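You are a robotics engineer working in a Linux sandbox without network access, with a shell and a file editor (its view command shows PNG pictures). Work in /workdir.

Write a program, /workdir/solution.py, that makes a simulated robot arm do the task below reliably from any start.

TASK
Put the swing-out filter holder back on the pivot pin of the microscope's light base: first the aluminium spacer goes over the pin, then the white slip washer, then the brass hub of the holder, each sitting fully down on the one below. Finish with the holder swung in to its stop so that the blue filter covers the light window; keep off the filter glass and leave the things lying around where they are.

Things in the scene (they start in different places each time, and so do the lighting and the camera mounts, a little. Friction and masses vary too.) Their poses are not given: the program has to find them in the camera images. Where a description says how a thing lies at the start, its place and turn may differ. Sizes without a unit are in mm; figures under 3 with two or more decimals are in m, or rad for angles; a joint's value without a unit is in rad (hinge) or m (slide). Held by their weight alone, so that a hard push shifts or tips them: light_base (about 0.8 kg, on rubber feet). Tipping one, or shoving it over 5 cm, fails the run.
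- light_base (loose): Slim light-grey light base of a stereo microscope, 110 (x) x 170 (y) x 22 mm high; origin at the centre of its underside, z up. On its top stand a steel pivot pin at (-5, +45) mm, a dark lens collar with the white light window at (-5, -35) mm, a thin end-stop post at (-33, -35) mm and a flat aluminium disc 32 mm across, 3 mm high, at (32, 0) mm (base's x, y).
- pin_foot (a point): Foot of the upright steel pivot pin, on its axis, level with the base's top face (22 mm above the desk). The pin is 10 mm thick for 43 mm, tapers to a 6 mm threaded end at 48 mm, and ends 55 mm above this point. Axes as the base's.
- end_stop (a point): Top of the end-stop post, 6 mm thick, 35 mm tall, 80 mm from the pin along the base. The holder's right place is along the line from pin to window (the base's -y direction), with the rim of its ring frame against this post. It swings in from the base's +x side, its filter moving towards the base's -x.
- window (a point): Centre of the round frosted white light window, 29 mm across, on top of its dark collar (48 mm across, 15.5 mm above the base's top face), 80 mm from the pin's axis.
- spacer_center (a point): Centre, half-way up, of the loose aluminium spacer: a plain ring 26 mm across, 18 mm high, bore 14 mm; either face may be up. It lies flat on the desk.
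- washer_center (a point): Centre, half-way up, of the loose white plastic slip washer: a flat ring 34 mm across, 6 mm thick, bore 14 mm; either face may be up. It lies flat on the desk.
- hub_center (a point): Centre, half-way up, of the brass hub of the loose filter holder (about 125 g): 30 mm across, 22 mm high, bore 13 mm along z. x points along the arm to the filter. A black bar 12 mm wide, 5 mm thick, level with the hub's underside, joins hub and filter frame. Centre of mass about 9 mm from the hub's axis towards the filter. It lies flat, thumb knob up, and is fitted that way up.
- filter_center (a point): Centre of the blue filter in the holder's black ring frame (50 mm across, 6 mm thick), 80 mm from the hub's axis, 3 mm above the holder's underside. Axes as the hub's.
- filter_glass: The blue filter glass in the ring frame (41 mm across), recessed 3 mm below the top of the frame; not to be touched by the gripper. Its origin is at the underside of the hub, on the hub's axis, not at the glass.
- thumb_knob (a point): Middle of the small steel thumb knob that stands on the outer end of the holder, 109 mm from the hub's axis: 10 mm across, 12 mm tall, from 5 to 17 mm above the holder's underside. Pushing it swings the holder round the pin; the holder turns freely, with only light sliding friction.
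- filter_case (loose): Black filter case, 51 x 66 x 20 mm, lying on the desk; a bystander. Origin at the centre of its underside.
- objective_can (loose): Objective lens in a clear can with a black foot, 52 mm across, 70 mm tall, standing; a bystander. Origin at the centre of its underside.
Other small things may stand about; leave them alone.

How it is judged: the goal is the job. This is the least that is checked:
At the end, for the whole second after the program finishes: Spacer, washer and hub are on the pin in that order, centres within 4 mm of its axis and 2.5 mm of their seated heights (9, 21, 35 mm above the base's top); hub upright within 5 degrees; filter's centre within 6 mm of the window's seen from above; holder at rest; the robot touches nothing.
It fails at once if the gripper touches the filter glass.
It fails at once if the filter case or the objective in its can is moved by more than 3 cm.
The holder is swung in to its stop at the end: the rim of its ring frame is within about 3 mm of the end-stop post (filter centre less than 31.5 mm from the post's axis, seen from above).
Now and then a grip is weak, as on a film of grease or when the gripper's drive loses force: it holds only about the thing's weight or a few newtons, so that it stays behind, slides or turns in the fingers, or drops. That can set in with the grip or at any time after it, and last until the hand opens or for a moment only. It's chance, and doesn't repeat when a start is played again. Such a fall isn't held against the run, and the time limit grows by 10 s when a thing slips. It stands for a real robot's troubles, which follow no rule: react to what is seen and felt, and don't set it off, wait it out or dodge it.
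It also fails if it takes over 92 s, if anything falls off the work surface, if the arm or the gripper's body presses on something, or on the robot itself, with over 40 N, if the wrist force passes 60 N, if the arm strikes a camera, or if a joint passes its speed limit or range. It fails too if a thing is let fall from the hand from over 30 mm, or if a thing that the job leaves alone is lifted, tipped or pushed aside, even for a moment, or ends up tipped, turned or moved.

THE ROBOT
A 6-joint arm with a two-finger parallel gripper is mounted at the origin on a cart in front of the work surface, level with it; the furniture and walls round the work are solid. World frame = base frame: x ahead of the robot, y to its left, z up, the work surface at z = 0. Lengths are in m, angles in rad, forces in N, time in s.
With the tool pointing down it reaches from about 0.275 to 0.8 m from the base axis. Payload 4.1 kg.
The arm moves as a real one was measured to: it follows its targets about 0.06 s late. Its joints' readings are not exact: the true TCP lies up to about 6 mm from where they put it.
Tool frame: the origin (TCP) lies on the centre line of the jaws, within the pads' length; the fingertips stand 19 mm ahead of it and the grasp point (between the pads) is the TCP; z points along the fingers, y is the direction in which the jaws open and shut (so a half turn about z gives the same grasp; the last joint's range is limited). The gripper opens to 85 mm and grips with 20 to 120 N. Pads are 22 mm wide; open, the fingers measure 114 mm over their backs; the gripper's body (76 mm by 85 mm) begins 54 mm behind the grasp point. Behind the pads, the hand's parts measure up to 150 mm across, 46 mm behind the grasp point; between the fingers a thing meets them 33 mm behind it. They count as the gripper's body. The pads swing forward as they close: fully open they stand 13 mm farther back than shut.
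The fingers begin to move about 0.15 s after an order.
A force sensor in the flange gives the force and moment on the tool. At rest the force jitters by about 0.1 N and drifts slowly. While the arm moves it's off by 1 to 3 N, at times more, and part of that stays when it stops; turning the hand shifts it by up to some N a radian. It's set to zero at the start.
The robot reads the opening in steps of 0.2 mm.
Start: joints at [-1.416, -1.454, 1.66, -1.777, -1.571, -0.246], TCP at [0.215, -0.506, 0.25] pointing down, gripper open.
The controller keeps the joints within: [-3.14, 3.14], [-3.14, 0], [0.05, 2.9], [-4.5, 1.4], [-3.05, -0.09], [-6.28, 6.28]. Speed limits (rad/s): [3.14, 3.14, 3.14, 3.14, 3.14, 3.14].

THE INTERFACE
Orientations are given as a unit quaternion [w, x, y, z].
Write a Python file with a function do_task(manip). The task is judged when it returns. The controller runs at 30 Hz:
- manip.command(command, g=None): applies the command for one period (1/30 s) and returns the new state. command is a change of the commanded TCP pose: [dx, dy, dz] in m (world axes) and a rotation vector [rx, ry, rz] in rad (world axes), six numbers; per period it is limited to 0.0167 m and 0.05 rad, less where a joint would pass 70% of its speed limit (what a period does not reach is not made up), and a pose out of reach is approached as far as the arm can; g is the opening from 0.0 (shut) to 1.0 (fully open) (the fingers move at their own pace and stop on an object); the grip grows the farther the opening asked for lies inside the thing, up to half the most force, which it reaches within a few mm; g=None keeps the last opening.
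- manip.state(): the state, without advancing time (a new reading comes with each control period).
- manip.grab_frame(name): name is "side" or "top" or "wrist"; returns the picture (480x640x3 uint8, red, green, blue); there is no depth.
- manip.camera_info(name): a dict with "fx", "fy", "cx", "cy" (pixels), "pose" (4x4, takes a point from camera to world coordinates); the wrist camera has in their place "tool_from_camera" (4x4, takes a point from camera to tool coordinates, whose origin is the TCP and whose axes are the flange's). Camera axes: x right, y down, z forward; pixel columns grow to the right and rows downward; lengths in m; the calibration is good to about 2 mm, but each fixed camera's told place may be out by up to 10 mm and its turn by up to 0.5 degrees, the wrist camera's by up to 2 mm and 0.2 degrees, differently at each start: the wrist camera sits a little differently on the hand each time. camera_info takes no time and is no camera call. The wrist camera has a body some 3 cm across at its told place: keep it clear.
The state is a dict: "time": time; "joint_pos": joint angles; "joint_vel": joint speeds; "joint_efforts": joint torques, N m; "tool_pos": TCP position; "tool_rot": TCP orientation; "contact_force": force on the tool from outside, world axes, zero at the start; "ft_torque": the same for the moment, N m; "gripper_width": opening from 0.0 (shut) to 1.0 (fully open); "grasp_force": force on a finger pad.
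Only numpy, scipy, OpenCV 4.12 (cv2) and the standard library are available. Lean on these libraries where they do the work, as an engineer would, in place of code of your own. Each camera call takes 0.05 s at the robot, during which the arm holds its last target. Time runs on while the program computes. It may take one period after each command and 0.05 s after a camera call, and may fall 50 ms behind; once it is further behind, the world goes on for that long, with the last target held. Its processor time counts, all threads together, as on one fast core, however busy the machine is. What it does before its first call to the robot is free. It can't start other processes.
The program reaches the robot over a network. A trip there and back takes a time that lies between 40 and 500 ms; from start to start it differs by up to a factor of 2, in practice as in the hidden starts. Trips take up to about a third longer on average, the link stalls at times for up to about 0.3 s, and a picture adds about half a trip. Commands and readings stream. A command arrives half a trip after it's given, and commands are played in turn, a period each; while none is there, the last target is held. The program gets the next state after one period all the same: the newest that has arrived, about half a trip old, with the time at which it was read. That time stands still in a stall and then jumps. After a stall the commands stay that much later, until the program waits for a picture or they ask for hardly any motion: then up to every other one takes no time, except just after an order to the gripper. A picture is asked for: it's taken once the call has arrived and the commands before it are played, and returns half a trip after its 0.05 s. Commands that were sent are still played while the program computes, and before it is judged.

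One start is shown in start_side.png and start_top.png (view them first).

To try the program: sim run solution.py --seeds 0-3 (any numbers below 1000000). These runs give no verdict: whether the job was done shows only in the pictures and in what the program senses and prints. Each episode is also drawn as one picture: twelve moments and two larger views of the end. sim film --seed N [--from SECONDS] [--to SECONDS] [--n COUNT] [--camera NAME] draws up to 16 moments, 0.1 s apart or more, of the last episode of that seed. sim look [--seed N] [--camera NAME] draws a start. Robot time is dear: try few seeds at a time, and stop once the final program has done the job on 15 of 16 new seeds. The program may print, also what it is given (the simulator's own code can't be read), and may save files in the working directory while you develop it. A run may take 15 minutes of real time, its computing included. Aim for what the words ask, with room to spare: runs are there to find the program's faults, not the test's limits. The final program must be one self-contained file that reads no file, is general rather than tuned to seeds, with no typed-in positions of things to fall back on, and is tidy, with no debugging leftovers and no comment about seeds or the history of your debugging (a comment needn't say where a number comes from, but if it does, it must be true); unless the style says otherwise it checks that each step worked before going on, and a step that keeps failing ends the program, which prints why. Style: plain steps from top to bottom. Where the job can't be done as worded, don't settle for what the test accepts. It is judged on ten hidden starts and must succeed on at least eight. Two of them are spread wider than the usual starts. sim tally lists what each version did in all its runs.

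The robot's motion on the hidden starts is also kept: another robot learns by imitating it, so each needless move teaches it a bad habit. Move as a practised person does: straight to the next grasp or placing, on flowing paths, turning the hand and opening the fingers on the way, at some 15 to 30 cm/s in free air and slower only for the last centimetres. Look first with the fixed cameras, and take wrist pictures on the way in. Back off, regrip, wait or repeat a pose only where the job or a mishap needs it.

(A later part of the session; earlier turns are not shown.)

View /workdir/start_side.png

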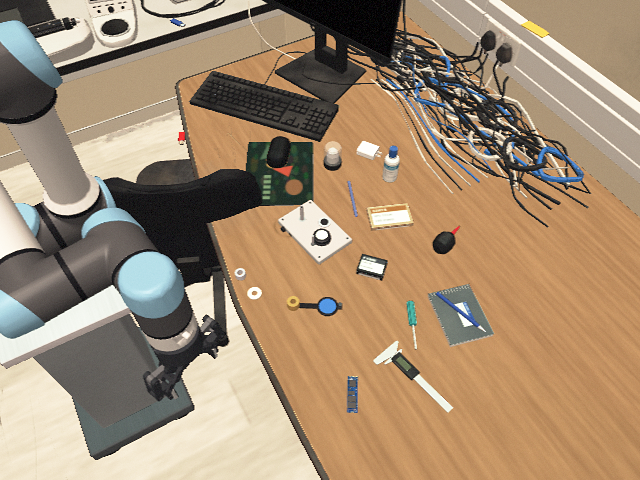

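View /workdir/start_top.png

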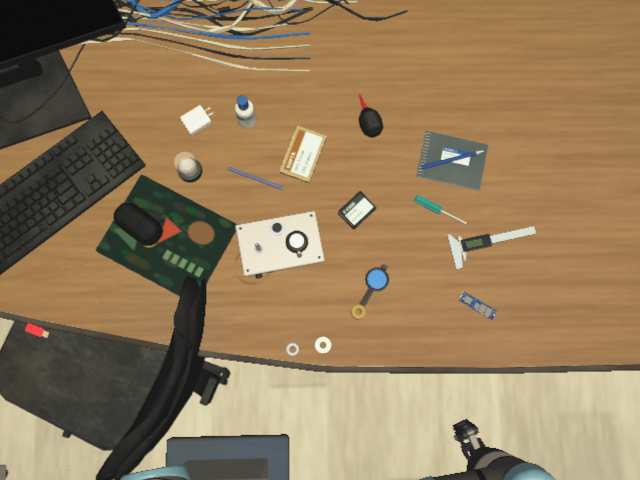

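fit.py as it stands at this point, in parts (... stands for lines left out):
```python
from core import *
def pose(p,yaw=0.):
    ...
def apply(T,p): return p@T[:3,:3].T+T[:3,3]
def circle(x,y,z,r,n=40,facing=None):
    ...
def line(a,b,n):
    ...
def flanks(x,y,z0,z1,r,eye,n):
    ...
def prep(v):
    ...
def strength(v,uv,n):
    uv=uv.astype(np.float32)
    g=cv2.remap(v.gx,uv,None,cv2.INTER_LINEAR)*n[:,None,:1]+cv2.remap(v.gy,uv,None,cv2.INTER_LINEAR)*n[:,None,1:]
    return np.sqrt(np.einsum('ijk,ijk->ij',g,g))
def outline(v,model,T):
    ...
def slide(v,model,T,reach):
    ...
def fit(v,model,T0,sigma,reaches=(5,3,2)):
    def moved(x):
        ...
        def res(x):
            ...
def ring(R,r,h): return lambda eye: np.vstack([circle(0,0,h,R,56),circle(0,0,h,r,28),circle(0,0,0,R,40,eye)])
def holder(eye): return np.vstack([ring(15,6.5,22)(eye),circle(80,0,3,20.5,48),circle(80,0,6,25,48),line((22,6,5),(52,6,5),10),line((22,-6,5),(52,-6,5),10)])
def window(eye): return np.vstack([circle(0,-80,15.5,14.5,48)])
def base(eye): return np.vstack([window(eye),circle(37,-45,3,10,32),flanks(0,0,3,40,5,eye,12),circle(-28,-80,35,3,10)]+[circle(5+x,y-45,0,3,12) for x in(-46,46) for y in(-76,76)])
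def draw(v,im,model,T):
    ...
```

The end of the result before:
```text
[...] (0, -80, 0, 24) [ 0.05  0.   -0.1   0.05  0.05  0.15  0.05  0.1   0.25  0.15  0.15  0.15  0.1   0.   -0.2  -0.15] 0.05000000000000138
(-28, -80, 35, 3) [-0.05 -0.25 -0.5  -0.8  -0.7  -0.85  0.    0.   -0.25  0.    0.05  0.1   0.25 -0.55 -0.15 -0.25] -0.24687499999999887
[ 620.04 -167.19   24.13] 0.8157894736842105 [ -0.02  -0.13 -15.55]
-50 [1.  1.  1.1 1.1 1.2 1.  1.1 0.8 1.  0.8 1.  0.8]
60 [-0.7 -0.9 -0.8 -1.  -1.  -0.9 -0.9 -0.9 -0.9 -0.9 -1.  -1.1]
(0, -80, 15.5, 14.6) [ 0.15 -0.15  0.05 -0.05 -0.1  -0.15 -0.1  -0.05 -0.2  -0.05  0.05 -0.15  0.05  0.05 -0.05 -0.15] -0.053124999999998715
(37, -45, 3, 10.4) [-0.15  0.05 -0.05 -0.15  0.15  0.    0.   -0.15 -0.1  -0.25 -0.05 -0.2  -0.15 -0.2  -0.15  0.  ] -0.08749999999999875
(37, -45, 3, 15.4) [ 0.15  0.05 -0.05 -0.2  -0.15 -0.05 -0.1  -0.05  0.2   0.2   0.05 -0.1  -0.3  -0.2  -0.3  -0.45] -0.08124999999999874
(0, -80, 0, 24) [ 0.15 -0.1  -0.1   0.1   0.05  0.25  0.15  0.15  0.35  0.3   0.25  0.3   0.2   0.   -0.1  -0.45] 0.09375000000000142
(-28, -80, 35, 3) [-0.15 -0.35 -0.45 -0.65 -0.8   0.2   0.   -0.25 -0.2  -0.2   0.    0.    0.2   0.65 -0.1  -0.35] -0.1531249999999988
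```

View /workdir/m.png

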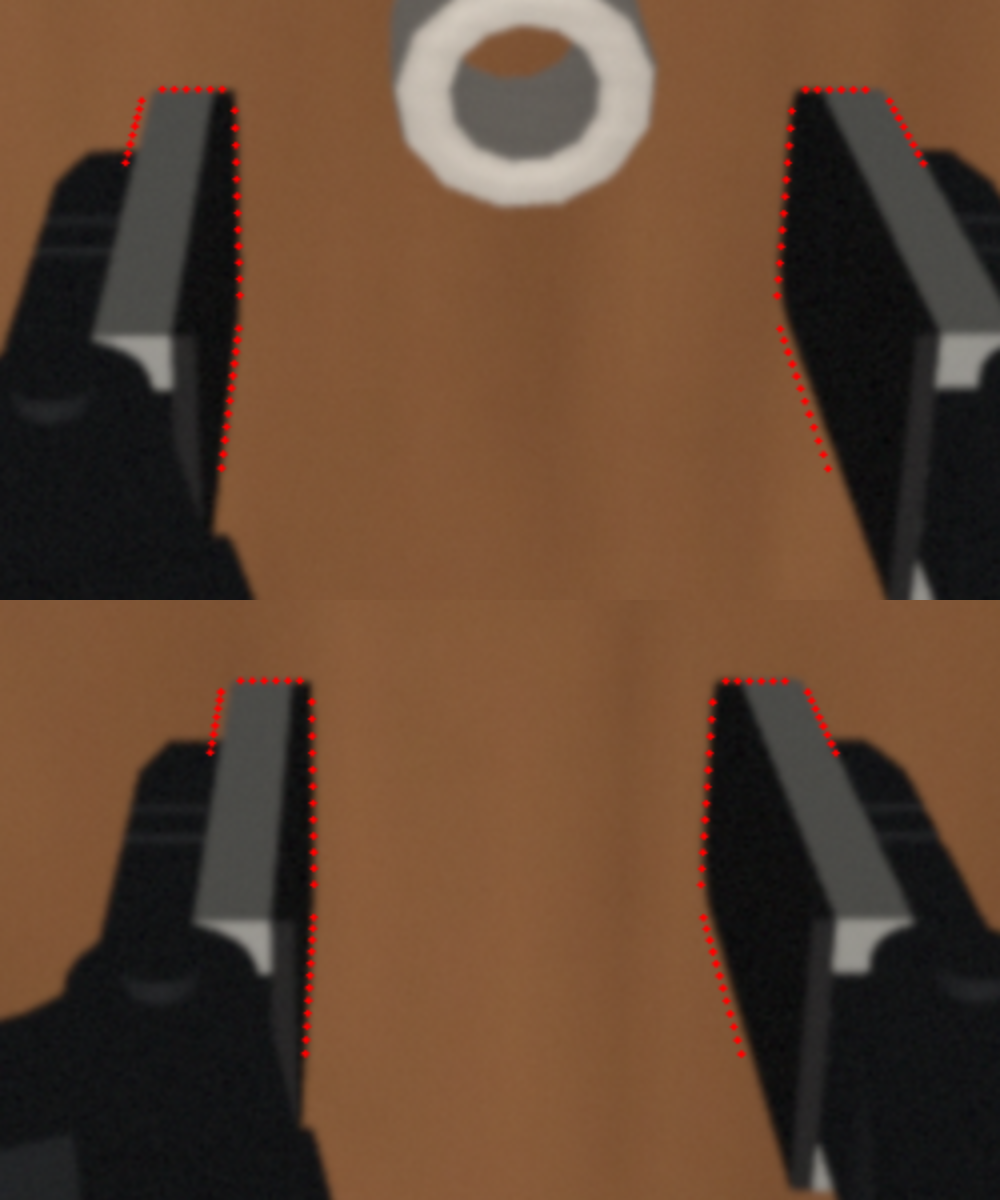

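```bash
cd /workdir; cat > solution.py <<'E'
"""Put spacer, washer and filter holder on the light base's pin and swing the holder to its stop.

The top camera tells roughly where things lie. The wrist camera measures each part just before
the grasp, and the held part together with the base just before it goes over the pin.
Poses are 4x4 matrices in metres. A part's origin is on its axis, at its underside; the base's
origin is the foot of the pin. Edge models are written in millimetres.
"""
from dataclasses import dataclass
from typing import Callable

import cv2
import numpy as np
from scipy.optimize import least_squares
from scipy.spatial.transform import Rotation, Slerp

cv2.setNumThreads(1)
inv = np.linalg.inv

MM = 0.001
DEG = np.pi / 180
PERIOD = 1 / 30
UP = np.array([0.0, 0.0, 1.0])
POINT_DOWN = np.diag([1.0, -1.0, -1.0, 1.0])

FREE_SPEED = 0.28
THREAD_SPEED = 0.08
ACCELERATION = 0.8
TURN_LEVER = 0.25           # a turn of 1 rad counts as this much path

STROKE = 85 * MM
OPENING = 47 * MM           # round a part, and on letting go of it
SQUEEZE = 2.5 * MM          # the opening asked for lies this far inside a part
BLOCKED_FORCE = 12.0

BASE_HEIGHT = 22 * MM
PIN_HEIGHT = 55 * MM
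WINDOW = np.array([0.0, -80.0, 15.5]) * MM      # in the base's frame
END_STOP = np.array([-28.0, -80.0, 35.0]) * MM
FILTER = np.array([80.0, 0.0, 3.0]) * MM        # in the holder's frame
STOP_DISTANCE = 28 * MM     # filter centre to post axis when the rim touches
HOME = -90 * DEG            # the holder's direction at its stop, in the base's frame
SWUNG_OUT = 38 * DEG        # keeps the window in view while the holder goes on
HOVER = 14 * MM             # a carried part's underside above the pin's tip
SEAT_GAP = 0.5 * MM
TRIES = 5


class Mishap(Exception):
    """A step went wrong and can be tried again."""


class GiveUp(Exception):
    """The job cannot be finished."""


# ---------------------------------------------------------------- geometry

def pose(position=(0.0, 0.0, 0.0), yaw=0.0, pitch=0.0):
    T = np.eye(4)
    T[:3, :3] = Rotation.from_euler("ZY", [yaw, pitch]).as_matrix()
    T[:3, 3] = position
    return T


def apply(T, points):
    return points @ T[:3, :3].T + T[:3, 3]


def raised(T, height):
    return pose(height * UP) @ T


def yaw_of(T):
    return np.arctan2(-T[0, 1], T[1, 1])


def hand_yaw(T):
    return yaw_of(T @ POINT_DOWN)


def tilt_of(T):
    return np.arccos(min(1.0, abs(T[2, 2])))


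def levelled(T):
    return pose(T[:3, 3], yaw_of(T))


def wrapped(angle):
    return (angle + np.pi) % (2 * np.pi) - np.pi


def flat_distance(a, b):
    return np.linalg.norm(a[:2] - b[:2])


def fingertips(opening):
    """How far the fingertips stand ahead of the TCP: the pads swing on an arc."""
    link, offset = 57 * MM, 5.5 * MM
    return 19 * MM - np.sqrt(link**2 - offset**2) + np.sqrt(link**2 - (opening / 2 - offset)**2)


# ---------------------------------------------------------------- edge models
# A model takes the camera's place in the thing's frame and gives rows of (point, tangent).

def circle(x, y, z, radius, count, facing=None):
    a = np.linspace(0, 2 * np.pi, count, endpoint=False)
    c, s, zero = np.cos(a), np.sin(a), np.zeros(count)
    edge = np.c_[x + radius * c, y + radius * s, z + zero, -s, c, zero]
    if facing is None:
        return edge
    return edge[c * (facing[0] - x) + s * (facing[1] - y) > 1.5 * radius]


def line(a, b, count):
    along = np.subtract(b, a)
    return np.c_[np.linspace(a, b, count), np.tile(along / np.linalg.norm(along), (count, 1))]


def ring_edges(outer, bore, height):
    """Faceting and chamfers make a ring's top face a little narrower than its nominal size."""
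    facets, chamfer = 0.977, 0.37
    return lambda eye: np.vstack([circle(0, 0, height, facets * outer - chamfer, 56),
                                  circle(0, 0, height, facets * bore + chamfer, 32),
                                  circle(0, 0, 0, facets * outer - chamfer, 32, facing=eye)])


def holder_edges(eye):
    return np.vstack([ring_edges(15, 6.5, 22)(eye),
                      circle(80, 0, 3, 20.1, 40), circle(80, 0, 6, 24.5, 32),
                      line((24, 6, 5), (52, 6, 5), 8), line((24, -6, 5), (52, -6, 5), 8)])


def window_edges(eye):
    return np.vstack([circle(0, -80, 15.5, 14.5, 40), circle(0, -80, 0, 24, 24)])


def base_edges(eye):
    """Window, collar, disc, the top's long edges and the corner screws."""
    return np.vstack([window_edges(eye), circle(37, -45, 3, 10.3, 32)]
                     + [line((x, -110, -1), (x, 10, -1), 20) for x in (-49, 59)]
                     + [circle(x, y, 0, 3, 10) for x in (-40, 50) for y in (-120, 30)])


def pad_edges(opening):
    """The edges of both fingertips, in the tool's frame."""
    half, z = opening / MM / 2 + 0.25, fingertips(opening) / MM
    edges = [line((-9, s * half, z), (9, s * half, z), 16) for s in (-1, 1)]
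    edges += [line((11, s * (half + 1), z), (11, s * (half + 5.5), z), 6) for s in (-1, 1)]
    return lambda eye: np.vstack(edges)


@dataclass(frozen=True)
class Part:
    name: str
    diameter: float
    height: float
    seat: float             # its underside above the base's top, once on the pin
    tip_height: float       # the fingertips above its underside, when gripped
    edges: Callable


SPACER = Part("spacer", 26 * MM, 18 * MM, 0.0, 8 * MM, ring_edges(13, 7, 18))
WASHER = Part("washer", 34 * MM, 6 * MM, 18 * MM, 1.2 * MM, ring_edges(17, 7, 6))
HOLDER = Part("holder", 30 * MM, 22 * MM, 24 * MM, 7 * MM, holder_edges)

# How far a fit may stray from its guess: (x, y, z, roll, pitch, yaw) in the thing's frame.
LYING = np.array([10 * MM, 10 * MM, 6 * MM, 0.3 * DEG, 0.3 * DEG, 6 * DEG])
HELD = np.array([5 * MM, 2 * MM, 5 * MM, 0.5 * DEG, 8 * DEG, 10 * DEG])
FALLEN = np.array([10 * MM, 10 * MM, 10 * MM, 15 * DEG, 15 * DEG, 10 * DEG])
SHIFTED = np.array([2 * MM, 2 * MM, 2 * MM, 1e-6, 1e-6, 1e-6])
GOOD_FIT = 0.6              # share of a model's points that must lie on edges


# ---------------------------------------------------------------- pictures

class View:
    """A picture together with the camera that took it."""

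    def __init__(self, image, info, camera):
        self.image = image
        self.K = np.array([[info["fx"], 0, info["cx"]], [0, info["fy"], info["cy"]], [0, 0, 1]])
        self.place(camera)
        smooth = cv2.GaussianBlur(image.astype(np.float32), (0, 0), 0.7)
        self.gx = cv2.Sobel(smooth, -1, 1, 0, scale=1 / 8)
        self.gy = cv2.Sobel(smooth, -1, 0, 1, scale=1 / 8)

    def place(self, camera):
        self.eye = camera[:3, 3]
        self.P = self.K @ inv(camera)[:3]

    def project(self, points):
        q = points @ self.P[:, :3].T + self.P[:, 3]
        return q[..., :2] / q[..., 2:]

    def outline(self, model, T):
        """The model's points, with their pixels and the edge normals there."""
        edges = model(apply(inv(T), self.eye) / MM)
        points = edges[:, :3] * MM
        pixels = self.project(apply(T, points))
        along = self.project(apply(T, points + 0.1 * MM * edges[:, 3:])) - pixels
        normals = along[:, ::-1] * [1, -1] / np.linalg.norm(along, axis=1, keepdims=True)
        return points, pixels, normals.astype(np.float32)

    def contrast(self, pixels, normals):
        """Colour change across each edge, for one row of pixels per edge point."""
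        pixels = pixels.astype(np.float32)
        change = (cv2.remap(self.gx, pixels, None, cv2.INTER_LINEAR) * normals[:, None, :1]
                  + cv2.remap(self.gy, pixels, None, cv2.INTER_LINEAR) * normals[:, None, 1:])
        return np.sqrt(np.einsum("ijk,ijk->ij", change, change))

    def slide(self, model, T, reach):
        """Shift T level, by up to `reach` pixels, to where the model meets the most edges."""
        points, pixels, normals = self.outline(model, T)
        steps = np.arange(-reach, reach + 1, 2.0)
        shifts = np.stack(np.meshgrid(steps, steps), -1).reshape(-1, 2)
        score = np.sqrt(self.contrast(pixels[::2, None] + shifts, normals[::2])).mean(0)
        middle = apply(T, points.mean(0))
        ray = np.linalg.solve(self.P[:, :3], np.r_[self.project(middle) + shifts[score.argmax()], 1])
        return pose(self.eye + ray * (middle[2] - self.eye[2]) / ray[2] - middle) @ T

    def fit(self, model, guess, freedom, reaches=(7, 4, 2)):
        """The pose that lays the model on the picture's edges, and the share of it that fits."""
        def moved(x):
            change = np.eye(4)
            change[:3, :3] = cv2.Rodrigues(x[3:] * freedom[3:])[0]
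            change[:3, 3] = x[:3] * freedom[:3]
            return guess @ change

        def misses(x):
            return ((self.project(apply(moved(x), points)) - targets) * normals).sum(1)

        def residuals(x):
            r = misses(x)[found] / (0.25 * reach)
            return np.r_[np.sign(r) * np.sqrt(np.log1p(r * r)), x]

        x = np.zeros(6)
        for reach in reaches:
            points, pixels, normals = self.outline(model, moved(x))
            steps = np.arange(-reach - 1, reach + 1.1, 0.5)
            profile = self.contrast(pixels[:, None] + normals[:, None] * steps[:, None], normals)
            inner = profile[:, 2:-2]
            peaks = inner * (inner >= profile[:, 1:-3]) * (inner > profile[:, 3:-1])
            peaks *= np.exp(-0.5 * (steps[2:-2] / reach)**2)
            found, best = peaks.max(1) > 3, peaks.argmax(1) + 2
            a, b, c = (profile[np.arange(len(best)), best + k] for k in (-2, 0, 2))
            fraction = np.clip(0.5 * (a - c) / np.minimum(a - 2 * b + c, -1e-6), -0.5, 0.5)
            targets = pixels + normals * (steps[best] + fraction)[:, None]
            x = least_squares(residuals, x, method="lm", xtol=1e-3, ftol=1e-3, max_nfev=60).x
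        return moved(x), np.mean(found & (abs(misses(x)) < 1.2))

    def best_fit(self, model, guesses, freedom, reach):
        """Try the guesses in turn; the best-fitting pose, or None if none fits well."""
        best, best_share = None, GOOD_FIT
        for guess in guesses:
            T, share = self.fit(model, self.slide(model, guess, reach), freedom)
            if share > best_share:
                best, best_share = T, share
            if share > 0.8:
                break
        return best


class Plan:
    """The desk within the arm's reach as seen from straight above, for things at one height."""
    CORNER = np.array([0.25, -0.70])
    STEP = 1.5 * MM
    SIZE = (420, 560)

    def __init__(self, view, height):
        self.height = height
        to_world = np.array([[self.STEP, 0, self.CORNER[0]], [0, self.STEP, self.CORNER[1]],
                             [0, 0, height], [0, 0, 1]])
        image = cv2.warpPerspective(view.image, view.P @ to_world, self.SIZE,
                                    flags=cv2.INTER_LINEAR | cv2.WARP_INVERSE_MAP)
        self.red, self.green, self.blue = cv2.split(image.astype(np.float32))

    @classmethod
    def cells(cls, points):
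        return ((points[..., :2] - cls.CORNER) / cls.STEP).astype(np.float32)

    @classmethod
    def sample(cls, channel, points):
        return cv2.remap(channel, cls.cells(points), None, cv2.INTER_LINEAR,
                         borderMode=cv2.BORDER_REPLICATE)

    def match(self, channel, radii, levels):
        """Correlation with a pattern of concentric bands, whose radii are in mm."""
        n = int(radii[-1] * MM / self.STEP)
        r = np.hypot(*np.mgrid[-n:n + 1, -n:n + 1]) * self.STEP / MM
        pattern = sum((a - b) * np.clip((radius - r) / 2.2 + 0.5, 0, 1)
                      for radius, a, b in zip(radii, levels, levels[1:]))
        return np.pad(cv2.matchTemplate(channel, pattern.astype(np.float32), cv2.TM_CCOEFF_NORMED), n)

    def peak(self, score):
        _, value, _, cell = cv2.minMaxLoc(score)
        return np.r_[self.CORNER + np.array(cell) * self.STEP, self.height], value


def find_base(view):
    """The white window in its dark collar, then the turn that matches the bright top."""
    plan = Plan(view, BASE_HEIGHT + WINDOW[2])
    window, score = plan.peak(plan.match(plan.green, (14.5, 24, 30), (1, 0, 0.9)))
    if score < 0.7:
        return None
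    rim = np.array([(x, y, 0, s, 0, 0) for x, s in ((-50, -1), (60, 1)) for y in range(-125, 36, 10)]
                   + [(x, y, 0, 0, s, 0) for y, s in ((-130, -1), (40, 1)) for x in range(-45, 56, 10)])
    yaws = np.arange(-180, 180) * DEG
    turns = Rotation.from_euler("z", yaws[:, None]).as_matrix().transpose(0, 2, 1)
    top = Plan(view, BASE_HEIGHT).blue
    inside, outside = (Plan.sample(top, window + ((rim[:, :3] + d * rim[:, 3:]) * MM - WINDOW) @ turns)
                       for d in (-3, 3))
    return pose(window, yaws[(inside - outside).mean(1).argmax()]) @ pose(-WINDOW)


def find_holder(view, level=0.0):
    """The blue filter, then the brass hub at an arm's length from it."""
    plan = Plan(view, level + FILTER[2])
    blueness = plan.blue - plan.red
    glass, score = plan.peak(plan.match(blueness, (20.5, 25, 30), (1, 0.3, 0)) * np.clip(blueness / 40, 0, 1))
    if score < 0.7:
        return None
    plan = Plan(view, level + HOLDER.height)
    brass = plan.match(plan.red + plan.green - 2 * plan.blue, (6.5, 15, 20), (0, 1, 0))
    rows, columns = np.indices(brass.shape)
    x, y = Plan.cells(glass)
    hub, _ = plan.peak(brass * (abs(np.hypot(columns - x, rows - y) * Plan.STEP - FILTER[0]) < 8 * MM))
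    return pose((hub[0], hub[1], level), np.arctan2(glass[1] - hub[1], glass[0] - hub[0]))


def find_ring(view, part):
    """A ring of the part's size that is paler than the wood."""
    plan = Plan(view, part.height)
    radius = part.diameter / 2 / MM
    top, score = plan.peak(plan.match(plan.blue, (7, radius, radius + 7), (0, 1, 0)))
    return pose(top - part.height * UP) if score > 0.7 else None


def find_fallen(view, part):
    """Guesses at the pose of a part that has fallen on the desk or on the base."""
    guesses = []
    for level in (0.0, BASE_HEIGHT):
        if part is HOLDER:
            guesses.append(find_holder(view, level))
            continue
        plan = Plan(view, level + part.height)
        edges = np.sqrt(sum(np.hypot(*np.gradient(c)) for c in (plan.red, plan.blue)))
        r = part.diameter / 2 / MM - 0.7
        score = plan.match(edges, (5.7, 8.7, r - 1.5, r + 1.5, r + 6), (0, 1, 0, 1, 0))
        for _ in range(3):
            top, _ = plan.peak(score)
            cv2.circle(score, tuple(int(c) for c in Plan.cells(top)), 8, 0, -1)
            guesses.append(pose(top - part.height * UP))
    return [guess for guess in guesses if guess is not None]


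# ---------------------------------------------------------------- the arm

class Arm:
    """Keeps the commanded pose, plays smooth paths and takes wrist pictures."""

    def __init__(self, manip):
        self.manip = manip
        self.state = manip.state()
        self.target = self.start = self.pose()
        self.opening = STROKE
        self.wrist = manip.camera_info("wrist")
        self.mount = np.array(self.wrist["tool_from_camera"])
        self.mount_checked = False

    def pose(self):
        T = pose(self.state["tool_pos"])
        T[:3, :3] = Rotation.from_quat(self.state["tool_rot"], scalar_first=True).as_matrix()
        return T

    def width(self):
        return self.state["gripper_width"] * STROKE

    def holds(self):
        """Whether something keeps the fingers from closing as far as they were told."""
        return self.opening < OPENING and self.width() > self.opening + 0.6 * MM

    def step(self, T):
        turn = Rotation.from_matrix(T[:3, :3] @ self.target[:3, :3].T).as_rotvec()
        self.state = self.manip.command(np.r_[T[:3, 3] - self.target[:3, 3], turn], self.opening / STROKE)
        self.target = T

    def wait(self, periods):
        for _ in range(periods):
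            self.step(self.target)

    def follow(self, places, turns, speed, watch=None):
        """Play a finely sampled path from rest to rest; `watch` may raise a Mishap on the way."""
        lengths = np.hypot(np.linalg.norm(np.diff(places, axis=0), axis=1),
                           TURN_LEVER * (turns[1:] * turns[:-1].inv()).magnitude())
        path = np.r_[0, np.cumsum(lengths + 1e-9)]
        speed = min(speed, np.sqrt(ACCELERATION * path[-1]))
        ramp = np.hanning(int(1.3 * speed / ACCELERATION / PERIOD) + 6)
        cruise = np.ones(int(np.ceil(path[-1] / speed / PERIOD)))
        progress = np.cumsum(np.convolve(cruise, ramp[1:-1]))
        progress = np.minimum(progress / progress[-1] * path[-1], path[-1])
        poses = np.tile(np.eye(4), (len(progress), 1, 1))
        poses[:, :3, :3] = Slerp(path, turns)(progress).as_matrix()
        poses[:, :3, 3] = np.column_stack([np.interp(progress, path, p) for p in places.T])
        for T in poses:
            self.step(T)
            if watch:
                watch()

    def glide(self, goal, rise=0.0, sink=0.0, over=None, speed=FREE_SPEED, watch=None):
        """Go straight up by `rise`, along a curve that bends towards the height `over` while the
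        hand turns, and straight down by `sink` to the goal."""
        start, end = self.target[:3, 3], goal[:3, 3]
        a, d = start + rise * UP, end + sink * UP
        if over is None:
            b, c = (2 * a + d) / 3, np.r_[d[:2], (a[2] + 2 * d[2]) / 3]
        else:
            b, c = np.r_[a[:2], max(over, a[2])], np.r_[d[:2], max(over, d[2])]
        t = np.linspace(0, 1, 60)[:, None]
        curve = (1 - t)**3 * a + 3 * t * (1 - t)**2 * b + 3 * t**2 * (1 - t) * c + t**3 * d
        turning = Slerp([0, 1], Rotation.from_matrix([self.target[:3, :3], goal[:3, :3]]))
        share = np.r_[0, (t * t * (3 - 2 * t)).ravel(), 1]
        self.follow(np.vstack([start, curve, end]), turning(share), speed, watch)

    def swing(self, centre, angle, watch=None):
        """Turn the hand about the upright axis through `centre`."""
        turns = Rotation.from_euler("z", np.linspace(0, angle, 30)[:, None])
        self.follow(centre + turns.apply(self.target[:3, 3] - centre),
                    turns * Rotation.from_matrix(self.target[:3, :3]), 0.2, watch)

    def grip(self, part):
        self.opening = part.diameter - SQUEEZE
        began = self.state["time"]
        while self.state["time"] < began + 2.0:
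            self.wait(1)
            if self.state["grasp_force"] > 8 or not self.holds():
                break
        if not self.holds() or self.width() > part.diameter + 2 * MM:
            raise Mishap("the fingers did not close on it")

    def let_go(self):
        self.opening = OPENING
        self.wait(7)

    def look(self):
        self.wait(2)
        image = self.manip.grab_frame("wrist")
        self.state = self.manip.state()
        return View(image, self.wrist, self.pose() @ self.mount)

    def look_from_top(self):
        info = self.manip.camera_info("top")
        return View(self.manip.grab_frame("top"), info, np.array(info["pose"]))

    def check_mount(self, view):
        """Correct the wrist camera's told place by where it sees the open fingertips."""
        if self.mount_checked:
            return
        seen, share = view.fit(pad_edges(self.width()), self.pose(), SHIFTED)
        if share > 0.85:
            self.mount = inv(seen) @ self.pose() @ self.mount
            self.mount_checked = True
            view.place(self.pose() @ self.mount)

    def guard(self, grip=True, force=True):
        """A watch for a move: the part must stay in the hand and nothing may be in the way."""
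        at_rest = np.array(self.state["contact_force"])

        def watch():
            if grip and not self.holds():
                raise Mishap("it slipped out of the fingers")
            if force and np.linalg.norm(self.state["contact_force"] - at_rest) > BLOCKED_FORCE:
                raise Mishap("something is in the way")
        return watch


# ---------------------------------------------------------------- the steps

@dataclass
class Scene:
    base: np.ndarray
    parts: dict             # each part's pose, as last seen
    dark: np.ndarray        # plan of large dark things, such as the chair
    rough: bool = True      # the poses come from the top camera alone


def survey(arm):
    """Find everything in one picture from the top camera."""
    for _ in range(TRIES):
        view = arm.look_from_top()
        base = find_base(view)
        parts = {SPACER: find_ring(view, SPACER), WASHER: find_ring(view, WASHER), HOLDER: find_holder(view)}
        missing = [part.name for part, T in parts.items() if T is None] + ["light base"] * (base is None)
        if not missing:
            plan = Plan(view, 0.1)
            dark = (plan.red < 0.4 * np.median(plan.red)).astype(np.uint8)
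            return Scene(base, parts, cv2.morphologyEx(dark, cv2.MORPH_OPEN, np.ones((15, 15))))
    raise GiveUp("the top camera does not show the " + " or the ".join(missing))


def grasp_yaw(scene, part):
    """The holder is gripped across its arm. For a ring, the hand is turned as it will be at the
    pin, unless a neighbour leaves the fingers more room another way."""
    if part is HOLDER:
        return yaw_of(scene.parts[HOLDER])
    taken = scene.dark.copy()
    for T, (x0, x1, y0, y1) in ((scene.base, (-58, 60, -130, 40)), (scene.parts[HOLDER], (-15, 60, -15, 15))):
        corners = apply(T, np.array([(x0, y0, 0), (x1, y0, 0), (x1, y1, 0), (x0, y1, 0)]) * MM)
        cv2.fillConvexPoly(taken, Plan.cells(corners).astype(np.int32), 1)
    outside, inside = (cv2.distanceTransform(mask, cv2.DIST_L2, 3) for mask in (1 - taken, taken))
    room = (outside - inside) * Plan.STEP
    hand = np.array([(x, s * y, 0) for s in (-1, 1) for x, y in ((-12, 38), (12, 38), (0, 52))]) * MM
    usual = yaw_of(scene.base) + HOME
    yaws = usual + np.arange(-70, 71, 5) * DEG
    points = np.array([apply(pose(scene.parts[part][:3, 3], yaw), hand) for yaw in yaws])
    crowding = np.maximum(0, 8 * MM - Plan.sample(room, points)).sum(1)
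    return yaws[np.argmin(crowding + 8 * MM * abs(yaws - usual))]


def grasp_pose(part, T, yaw):
    """The tool's pose for gripping the part that lies at T."""
    middle = apply(T, part.height / 2 * UP)
    height = part.tip_height - part.height / 2 + fingertips(part.diameter)
    return pose(middle + height * UP, yaw) @ POINT_DOWN


def height_over_pin(scene):
    """The TCP's height at which the empty fingers pass over the pin."""
    return scene.base[2, 3] + PIN_HEIGHT + fingertips(OPENING) + 4 * MM


def pick_up(arm, scene, part):
    """Come in above the part, measure it and grip it. Returns its pose in the tool's frame."""
    yaw = grasp_yaw(scene, part)
    arm.opening = OPENING
    lookout = pose(scene.parts[part][:3, 3], yaw) @ pose((-8 * MM, 0, part.height + 55 * MM)) @ POINT_DOWN
    clear = height_over_pin(scene)
    arm.glide(lookout, rise=max(0.0, clear - 10 * MM - arm.target[2, 3]), over=clear + 25 * MM)

    view = arm.look()
    arm.check_mount(view)
    guess = scene.parts[part]
    seen = view.best_fit(part.edges, [guess], LYING, 64 if scene.rough else 30)
    if seen is None:
        seen = view.best_fit(part.edges, [guess], FALLEN, 64)
    if seen is None:
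        raise Mishap("it is not where it was seen")
    if scene.rough:
        correction = pose(seen[:3, 3] - guess[:3, 3])
        scene.base = correction @ scene.base
        scene.parts = {other: correction @ T for other, T in scene.parts.items()}
        scene.rough = False
    scene.parts[part] = seen

    grasp = grasp_pose(part, seen, grasp_yaw(scene, part) if part is HOLDER else yaw)
    arm.glide(grasp, sink=part.height, speed=0.16, watch=arm.guard(grip=False))
    arm.grip(part)
    return inv(grasp) @ (seen if part is HOLDER else pose(seen[:3, 3], yaw))


def tool_on_pin(scene, part, held, height):
    """The tool's pose that stands the held part on the pin's axis, `height` above the base."""
    yaw = HOME + (SWUNG_OUT if part is HOLDER else 0.0)
    return scene.base @ pose(height * UP, yaw) @ inv(held)


def carry_to_pin(arm, scene, part, held):
    hover = tool_on_pin(scene, part, held, PIN_HEIGHT + HOVER)
    arm.glide(hover, rise=20 * MM, over=hover[2, 3] + 12 * MM, watch=arm.guard(force=False))


def measure_base(view, scene):
    guess = view.slide(window_edges, scene.base, 24)
    seen, share = view.fit(base_edges, guess, LYING)
    if share < 0.4:
        raise Mishap("the base is not in view")
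    scene.base = levelled(seen)


def measure_held(arm, view, part, held):
    """The part's pose in the tool's frame; it may have slid, or turned about the jaws' axis."""
    expected = arm.pose() @ held
    pivot = pose((part.tip_height + part.height) / 2 * UP)
    guesses = [expected]
    if part is HOLDER:
        guesses += [expected @ pose(yaw=a * DEG) for a in (-7, 7, -14, 14)]
    guesses += [expected @ pivot @ pose(pitch=a * DEG) @ inv(pivot) for a in (12, -12, 24, -24)]
    seen = view.best_fit(part.edges, guesses, HELD, 16)
    if seen is None or tilt_of(seen) > 25 * DEG:
        raise Mishap("it has turned in the fingers")
    if tilt_of(seen) < 2.5 * DEG:
        middle = apply(seen, part.height * UP)
        seen = pose(middle - part.height * UP, yaw_of(seen))
    if part is not HOLDER:
        seen = seen @ pose(yaw=yaw_of(expected) - yaw_of(seen))
    return inv(arm.pose()) @ seen


def line_up(arm, scene, part, held):
    """Measure base and part in one picture. A part that sits askew is stood upright first."""
    for _ in range(TRIES):
        view = arm.look()
        arm.guard(force=False)()
        held = measure_held(arm, view, part, held)
        measure_base(view, scene)
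        now = arm.pose() @ held
        if tilt_of(now) < 5 * DEG and flat_distance(now[:3, 3], scene.base[:3, 3]) < 15 * MM:
            return held
        arm.glide(tool_on_pin(scene, part, held, PIN_HEIGHT + HOVER), watch=arm.guard())
    raise Mishap("it keeps moving in the fingers")


def lower_over_pin(arm, scene, part, held):
    seated = tool_on_pin(scene, part, held, part.seat + SEAT_GAP)
    arm.glide(seated, sink=PIN_HEIGHT + 2 * MM - part.seat, speed=THREAD_SPEED, watch=arm.guard())


def swing_in(arm, scene, held):
    """Turn the gripped holder about the pin until its rim meets the end-stop post."""
    angle = wrapped(yaw_of(scene.base) + HOME - yaw_of(arm.target @ held))
    arm.swing(scene.base[:3, 3], angle, watch=arm.guard())


def sits_on_pin(arm, scene, part):
    """Check in a wrist picture that the part is on the pin, fully down."""
    view = arm.look()
    yaws = [hand_yaw(arm.target)]
    if part is HOLDER:
        yaws += [yaw_of(scene.base) + HOME + a * DEG for a in range(0, 71, 7)]
    seat = apply(scene.base, part.seat * UP)
    seen = view.best_fit(part.edges, [pose(seat, yaw) for yaw in yaws], LYING, 8)
    if seen is None or flat_distance(seen[:3, 3], seat) > 4 * MM or abs(seen[2, 3] - seat[2]) > 2.5 * MM:
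        return False
    scene.parts[part] = seen
    return True


def put_back(arm, scene, part):
    """Set a badly held part down where it came from, so that it can be gripped anew."""
    T = levelled(scene.parts[part])
    grasp = raised(grasp_pose(part, T, grasp_yaw(scene, part)), 1.5 * MM)
    hover = scene.base[2, 3] + PIN_HEIGHT + HOVER + grasp[2, 3] - T[2, 3]
    if flat_distance(arm.target[:3, 3], grasp[:3, 3]) > 10 * MM:
        arm.glide(raised(grasp, 40 * MM), rise=max(0.0, hover - arm.target[2, 3]), over=hover + 20 * MM, speed=0.15)
    try:
        arm.glide(grasp, speed=0.03, watch=arm.guard(grip=False))
    except Mishap:
        arm.glide(raised(arm.pose(), 1 * MM))


def search(arm, scene, part):
    """Find a part that was lost: from high above with the wrist camera, or else, with the arm
    out of the way, in the top camera."""
    middle = (scene.parts[part][:3, 3] + arm.target[:3, 3]) / 2
    lookout = pose((*middle[:2], 0.2), yaw_of(scene.base) + HOME) @ pose((-30 * MM, 0, 0)) @ POINT_DOWN
    arm.glide(lookout, rise=max(0.0, height_over_pin(scene) - arm.target[2, 3]))
    view = arm.look()
    seen = view.best_fit(part.edges, find_fallen(view, part), FALLEN, 6)
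    if seen is None:
        arm.glide(arm.start)
        view = arm.look_from_top()
        seen = find_holder(view) if part is HOLDER else find_ring(view, part)
    if seen is None:
        raise GiveUp(f"the {part.name} is lost")
    scene.parts[part] = seen


def recover(arm, scene, part):
    """Free the hand after a mishap and learn where the part is. True if it sits on the pin."""
    arm.wait(6)
    if arm.holds():
        put_back(arm, scene, part)
        arm.let_go()
        return False
    arm.opening = OPENING
    if flat_distance(arm.target[:3, 3], scene.base[:3, 3]) < 25 * MM:
        arm.let_go()
        if sits_on_pin(arm, scene, part):
            return True
    search(arm, scene, part)
    return False


def put_on_pin(arm, scene, part):
    for _ in range(TRIES):
        try:
            held = pick_up(arm, scene, part)
            carry_to_pin(arm, scene, part, held)
            held = line_up(arm, scene, part, held)
            lower_over_pin(arm, scene, part, held)
            if part is HOLDER:
                swing_in(arm, scene, held)
            arm.let_go()
            if sits_on_pin(arm, scene, part):
                return
            raise Mishap("it is not seated on the pin")
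        except Mishap as mishap:
            print(f"{part.name}: {mishap}")
            if recover(arm, scene, part):
                return
    raise GiveUp(f"the {part.name} did not go on the pin in {TRIES} tries")


def gap_to_stop(scene):
    return flat_distance(apply(scene.parts[HOLDER], FILTER), apply(scene.base, END_STOP)) - STOP_DISTANCE


def close_gap_to_stop(arm, scene):
    """Should the holder have lagged behind the hand, grip its hub again and swing it on."""
    for _ in range(TRIES):
        if gap_to_stop(scene) < 1.5 * MM:
            return
        print(f"holder: {gap_to_stop(scene) / MM:.1f} mm short of its stop")
        holder = scene.parts[HOLDER]
        grasp = grasp_pose(HOLDER, holder, yaw_of(holder))
        try:
            arm.glide(grasp, speed=0.15)
            arm.grip(HOLDER)
            swing_in(arm, scene, measure_held(arm, arm.look(), HOLDER, inv(grasp) @ holder))
        except Mishap as mishap:
            print(f"holder: {mishap}")
        arm.let_go()
        if not sits_on_pin(arm, scene, HOLDER):
            raise GiveUp("the holder no longer sits on the pin")
    raise GiveUp("the holder does not stay at its stop")


def withdraw(arm, scene):
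    arm.glide(raised(arm.target, max(0.0, height_over_pin(scene) + 20 * MM - arm.target[2, 3])))


def do_task(manip):
    arm = Arm(manip)
    try:
        scene = survey(arm)
        put_on_pin(arm, scene, SPACER)
        put_on_pin(arm, scene, WASHER)
        put_on_pin(arm, scene, HOLDER)
        close_gap_to_stop(arm, scene)
        withdraw(arm, scene)
        print("Done: spacer, washer and holder are on the pin, the holder at its stop.")
    except GiveUp as reason:
        print(f"Stopped: {reason}.")
E
cat > hook.py <<'E'

# ======== dev wrapper
import pickle,time,os,traceback
np.set_printoptions(precision=1,suppress=True,linewidth=170)
LOG=[];PICS=[];FITS=[];G={}
_do=do_task
class Rec:
    def __init__(s,m): s.m=m
    def __getattr__(s,n): return getattr(s.m,n)
    def command(s,c,g=None):
        if G.get('sab'): g=G['sab'](g)
        st=s.m.command(c,g); LOG.append((G.get('ph'),G['arm'].target[:3,3]+c[:3],g,st)); return st
    def grab_frame(s,n):
        im=s.m.grab_frame(n); PICS.append((n,G.get('ph'),im,s.m.state(),s.m.camera_info(n))); return im
_fit=View.fit
def fit(self,model,guess,freedom,*a):
    T,q=_fit(self,model,guess,freedom,*a); FITS.append((len(PICS)-1,G.get('ph'),guess,T,q,self.outline(model,T)[1],self.P.copy())); return T,q
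View.fit=fit
_init=Arm.__init__
def init(self,m): G['arm']=self;_init(self,m)
Arm.__init__=init
def wrapf(n):
    f=globals()[n]
    def w(*a):
        p=[x.name for x in a if isinstance(x,Part)]; G['ph']=n+':'+(p[0] if p else '')
        if n=='pick_up': G['scene']=a[1]
        return f(*a)
    globals()[n]=w
for n in 'pick_up carry_to_pin line_up lower_over_pin swing_in sits_on_pin put_back search recover close_gap_to_stop withdraw'.split(): wrapf(n)
def do_task(m):
    try: _do(Rec(m))
    except Exception: print(traceback.format_exc())
    a=G['arm'];sc=G.get('scene')
    print('mount',(a.mount-a.wrist['tool_from_camera'])[:3,3]*1e3,a.mount_checked,'gap %.2f'%(gap_to_stop(sc)*1e3),'t %.1f'%a.state['time'])
    os.makedirs('rec',exist_ok=True);fn='rec/%d.pkl'%int(time.time()*100%1e8);print(fn)
    pickle.dump((LOG,PICS,FITS,a.mount),open(fn,'wb'))
E
cat > show.py <<'E'
import sys,pickle,cv2,numpy as np,itertools
from solution import *
np.set_printoptions(precision=1,suppress=True,linewidth=170)
LOG,PICS,FITS,mount=pickle.load(open(sys.argv[1],'rb'))
for ph,g in itertools.groupby(LOG,lambda x:x[0]):
    g=list(g);F=np.array([x[3]['contact_force'] for x in g]);d=F-F[0];k=np.linalg.norm(d,axis=1).argmax()
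    print('%-24s t %.2f-%.2f n %d dF %s@%d grip %.0f..%.0f last %.0f w %.1f'%(ph,g[0][3]['time'],g[-1][3]['time'],len(g),d[k],k,min(x[3]['grasp_force'] for x in g),max(x[3]['grasp_force'] for x in g),g[-1][3]['grasp_force'],g[-1][3]['gripper_width']*85))
for i,ph,gs,T,q,uv,P in FITS:
    print(i,'%-22s'%ph,len(uv),'q %.2f'%q,T[:3,3]*1e3,'d',(T-gs)[:3,3]*1e3,'tilt %.1f yaw %.1f'%(tilt_of(T)/DEG,yaw_of(T)/DEG))
I=[]
for i,(n,ph,im,s,c) in enumerate(PICS):
    D=im[...,::-1].copy()
    fs=[f for f in FITS if f[0]==i]
    for L in set(len(f[5])//12 for f in fs):
        f=max([f for f in fs if len(f[5])//12==L],key=lambda f:f[4])
        for q in f[5]: cv2.circle(D,tuple((q*16).astype(int).tolist()),10,(0,0,255),-1,cv2.LINE_AA,4)
    cv2.putText(D,'%d %s'%(i,ph),(5,470),0,.6,(0,255,0),2);I.append(D)
I=I[int(sys.argv[2]) if len(sys.argv)>2 else 1:][:12]
while len(I)%3:I.append(I[0]*0)
cv2.imwrite('m.png',np.vstack([np.hstack(I[k:k+3]) for k in range(0,len(I),3)]))
E
cat > go.sh <<'E'
cat solution.py hook.py $2 > dev.py; sim run dev.py --seeds $1
E
sh go.sh 0; python3 show.py $(ls -t rec/*|head -1)
```

View /workdir/m.png

```text
seed 0: ran (21.97 s, 0.21 s of it while the program computed)
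  peaks (forces smoothed over 0.04 s; joint_speed as a share of its limit): {'wrist_N': 3.78, 'joint_speed': 0.29}
  printed:
    spacer: it slipped out of the fingers
    spacer: it slipped out of the fingers
    spacer: the fingers did not close on it
    spacer: the fingers did not close on it
    spacer: the fingers did not close on it
    Stopped: the spacer did not go on the pin in 5 tries.
    mount [ 2.1 -0.4  0.2] True gap 180.49 t 20.6
    rec/21544664.pkl
seed 0 drawn, picture: /workdir/pics/film_3_0.png
1 run
pick_up:spacer           t 0.23-3.50 n 93 dF [ 2.9 -1.1  6. ]@92 grip 0..22 last 22 w 24.3
carry_to_pin:spacer      t 3.53-3.53 n 1 dF [0. 0. 0.]@0 grip 26..26 last 26 w 24.0
recover:spacer           t 3.57-3.74 n 6 dF [ 0.2 -0.3 -1. ]@4 grip 26..26 last 26 w 24.0
search:spacer            t 3.77-4.97 n 37 dF [ 0.5 -1.9 -3.6]@11 grip 0..26 last 0 w 47.0
pick_up:spacer           t 5.16-7.38 n 63 dF [-0.   1.   4.9]@62 grip 0..25 last 25 w 24.2
carry_to_pin:spacer      t 7.41-7.41 n 1 dF [0. 0. 0.]@0 grip 27..27 last 27 w 24.0
recover:spacer           t 7.43-7.61 n 6 dF [ 0.2 -0.3 -1. ]@3 grip 21..27 last 23 w 24.0
search:spacer            t 7.64-8.88 n 38 dF [-0.5 -2.   0.6]@18 grip 0..8 last 0 w 47.0
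pick_up:spacer           t 9.05-11.27 n 63 dF [ 0.2 -1.2 -5.5]@15 grip 0..21 last 21 w 24.0
recover:spacer           t 11.30-11.47 n 6 dF [0.  0.3 0. ]@4 grip 23..23 last 23 w 24.0
search:spacer            t 11.50-12.70 n 37 dF [ 1.5 -0.7 -3.1]@14 grip 0..23 last 0 w 47.0
pick_up:spacer           t 12.88-15.10 n 63 dF [-0.4  0.5  3.4]@62 grip 0..21 last 21 w 24.0
recover:spacer           t 15.13-15.29 n 6 dF [ 0.1 -0.5 -0.1]@3 grip 23..23 last 23 w 24.0
search:spacer            t 15.33-16.53 n 37 dF [ 1.  -0.3 -3.8]@10 grip 0..23 last 0 w 47.0
pick_up:spacer           t 16.73-18.95 n 63 dF [-0.8  0.3  3.2]@62 grip 0..21 last 21 w 24.0
recover:spacer           t 18.98-19.15 n 6 dF [ 0.6  0.  -0. ]@5 grip 23..23 last 23 w 24.0
search:spacer            t 19.18-20.41 n 38 dF [ 0.3 -0.1 -3.8]@11 grip 0..23 last 0 w 47.0
1 pick_up:spacer         44 q 0.98 [ 443.  -295.7   73.2] d [0.2 2.2 0.2] tilt 0.0 yaw 73.0
1 pick_up:spacer         102 q 1.00 [ 437.2 -305.5    0.8] d [ 0.2 -0.1  0.8] tilt 0.1 yaw 0.0
2 search:spacer          100 q 0.94 [ 436.9 -305.1    0.9] d [-0.6  0.4  0.9] tilt 1.8 yaw 0.0
3 pick_up:spacer         101 q 0.99 [ 436.9 -305.3    0.7] d [-0.1 -0.2 -0.3] tilt 1.5 yaw 0.2
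4 search:spacer          103 q 0.00 [272.4  39.9  -0. ] d [0. 0. 0.] tilt 0.0 yaw -0.0
4 search:spacer          100 q 0.94 [ 437.3 -305.3    1. ] d [-0.2  0.2  1. ] tilt 0.5 yaw 0.1
5 pick_up:spacer         102 q 1.00 [ 437.2 -305.5    0.9] d [-0.1 -0.2 -0.2] tilt 0.3 yaw 0.1
6 search:spacer          101 q 0.94 [ 437.2 -305.2    0.9] d [-0.3  0.3  0.9] tilt 1.0 yaw -0.0
7 pick_up:spacer         101 q 1.00 [ 437.1 -305.4    0.8] d [-0.1 -0.2 -0.1] tilt 0.6 yaw 0.0
8 search:spacer          100 q 0.94 [ 437.4 -304.9    0.7] d [-0.5 -0.7  0.7] tilt 0.4 yaw -0.0
9 pick_up:spacer         101 q 1.00 [ 437.2 -305.2    0.7] d [-0.2 -0.3 -0. ] tilt 0.3 yaw -0.0
10 search:spacer          101 q 0.93 [ 437.2 -305.     0.9] d [-0.7 -0.8  0.9] tilt 1.0 yaw 0.0
```

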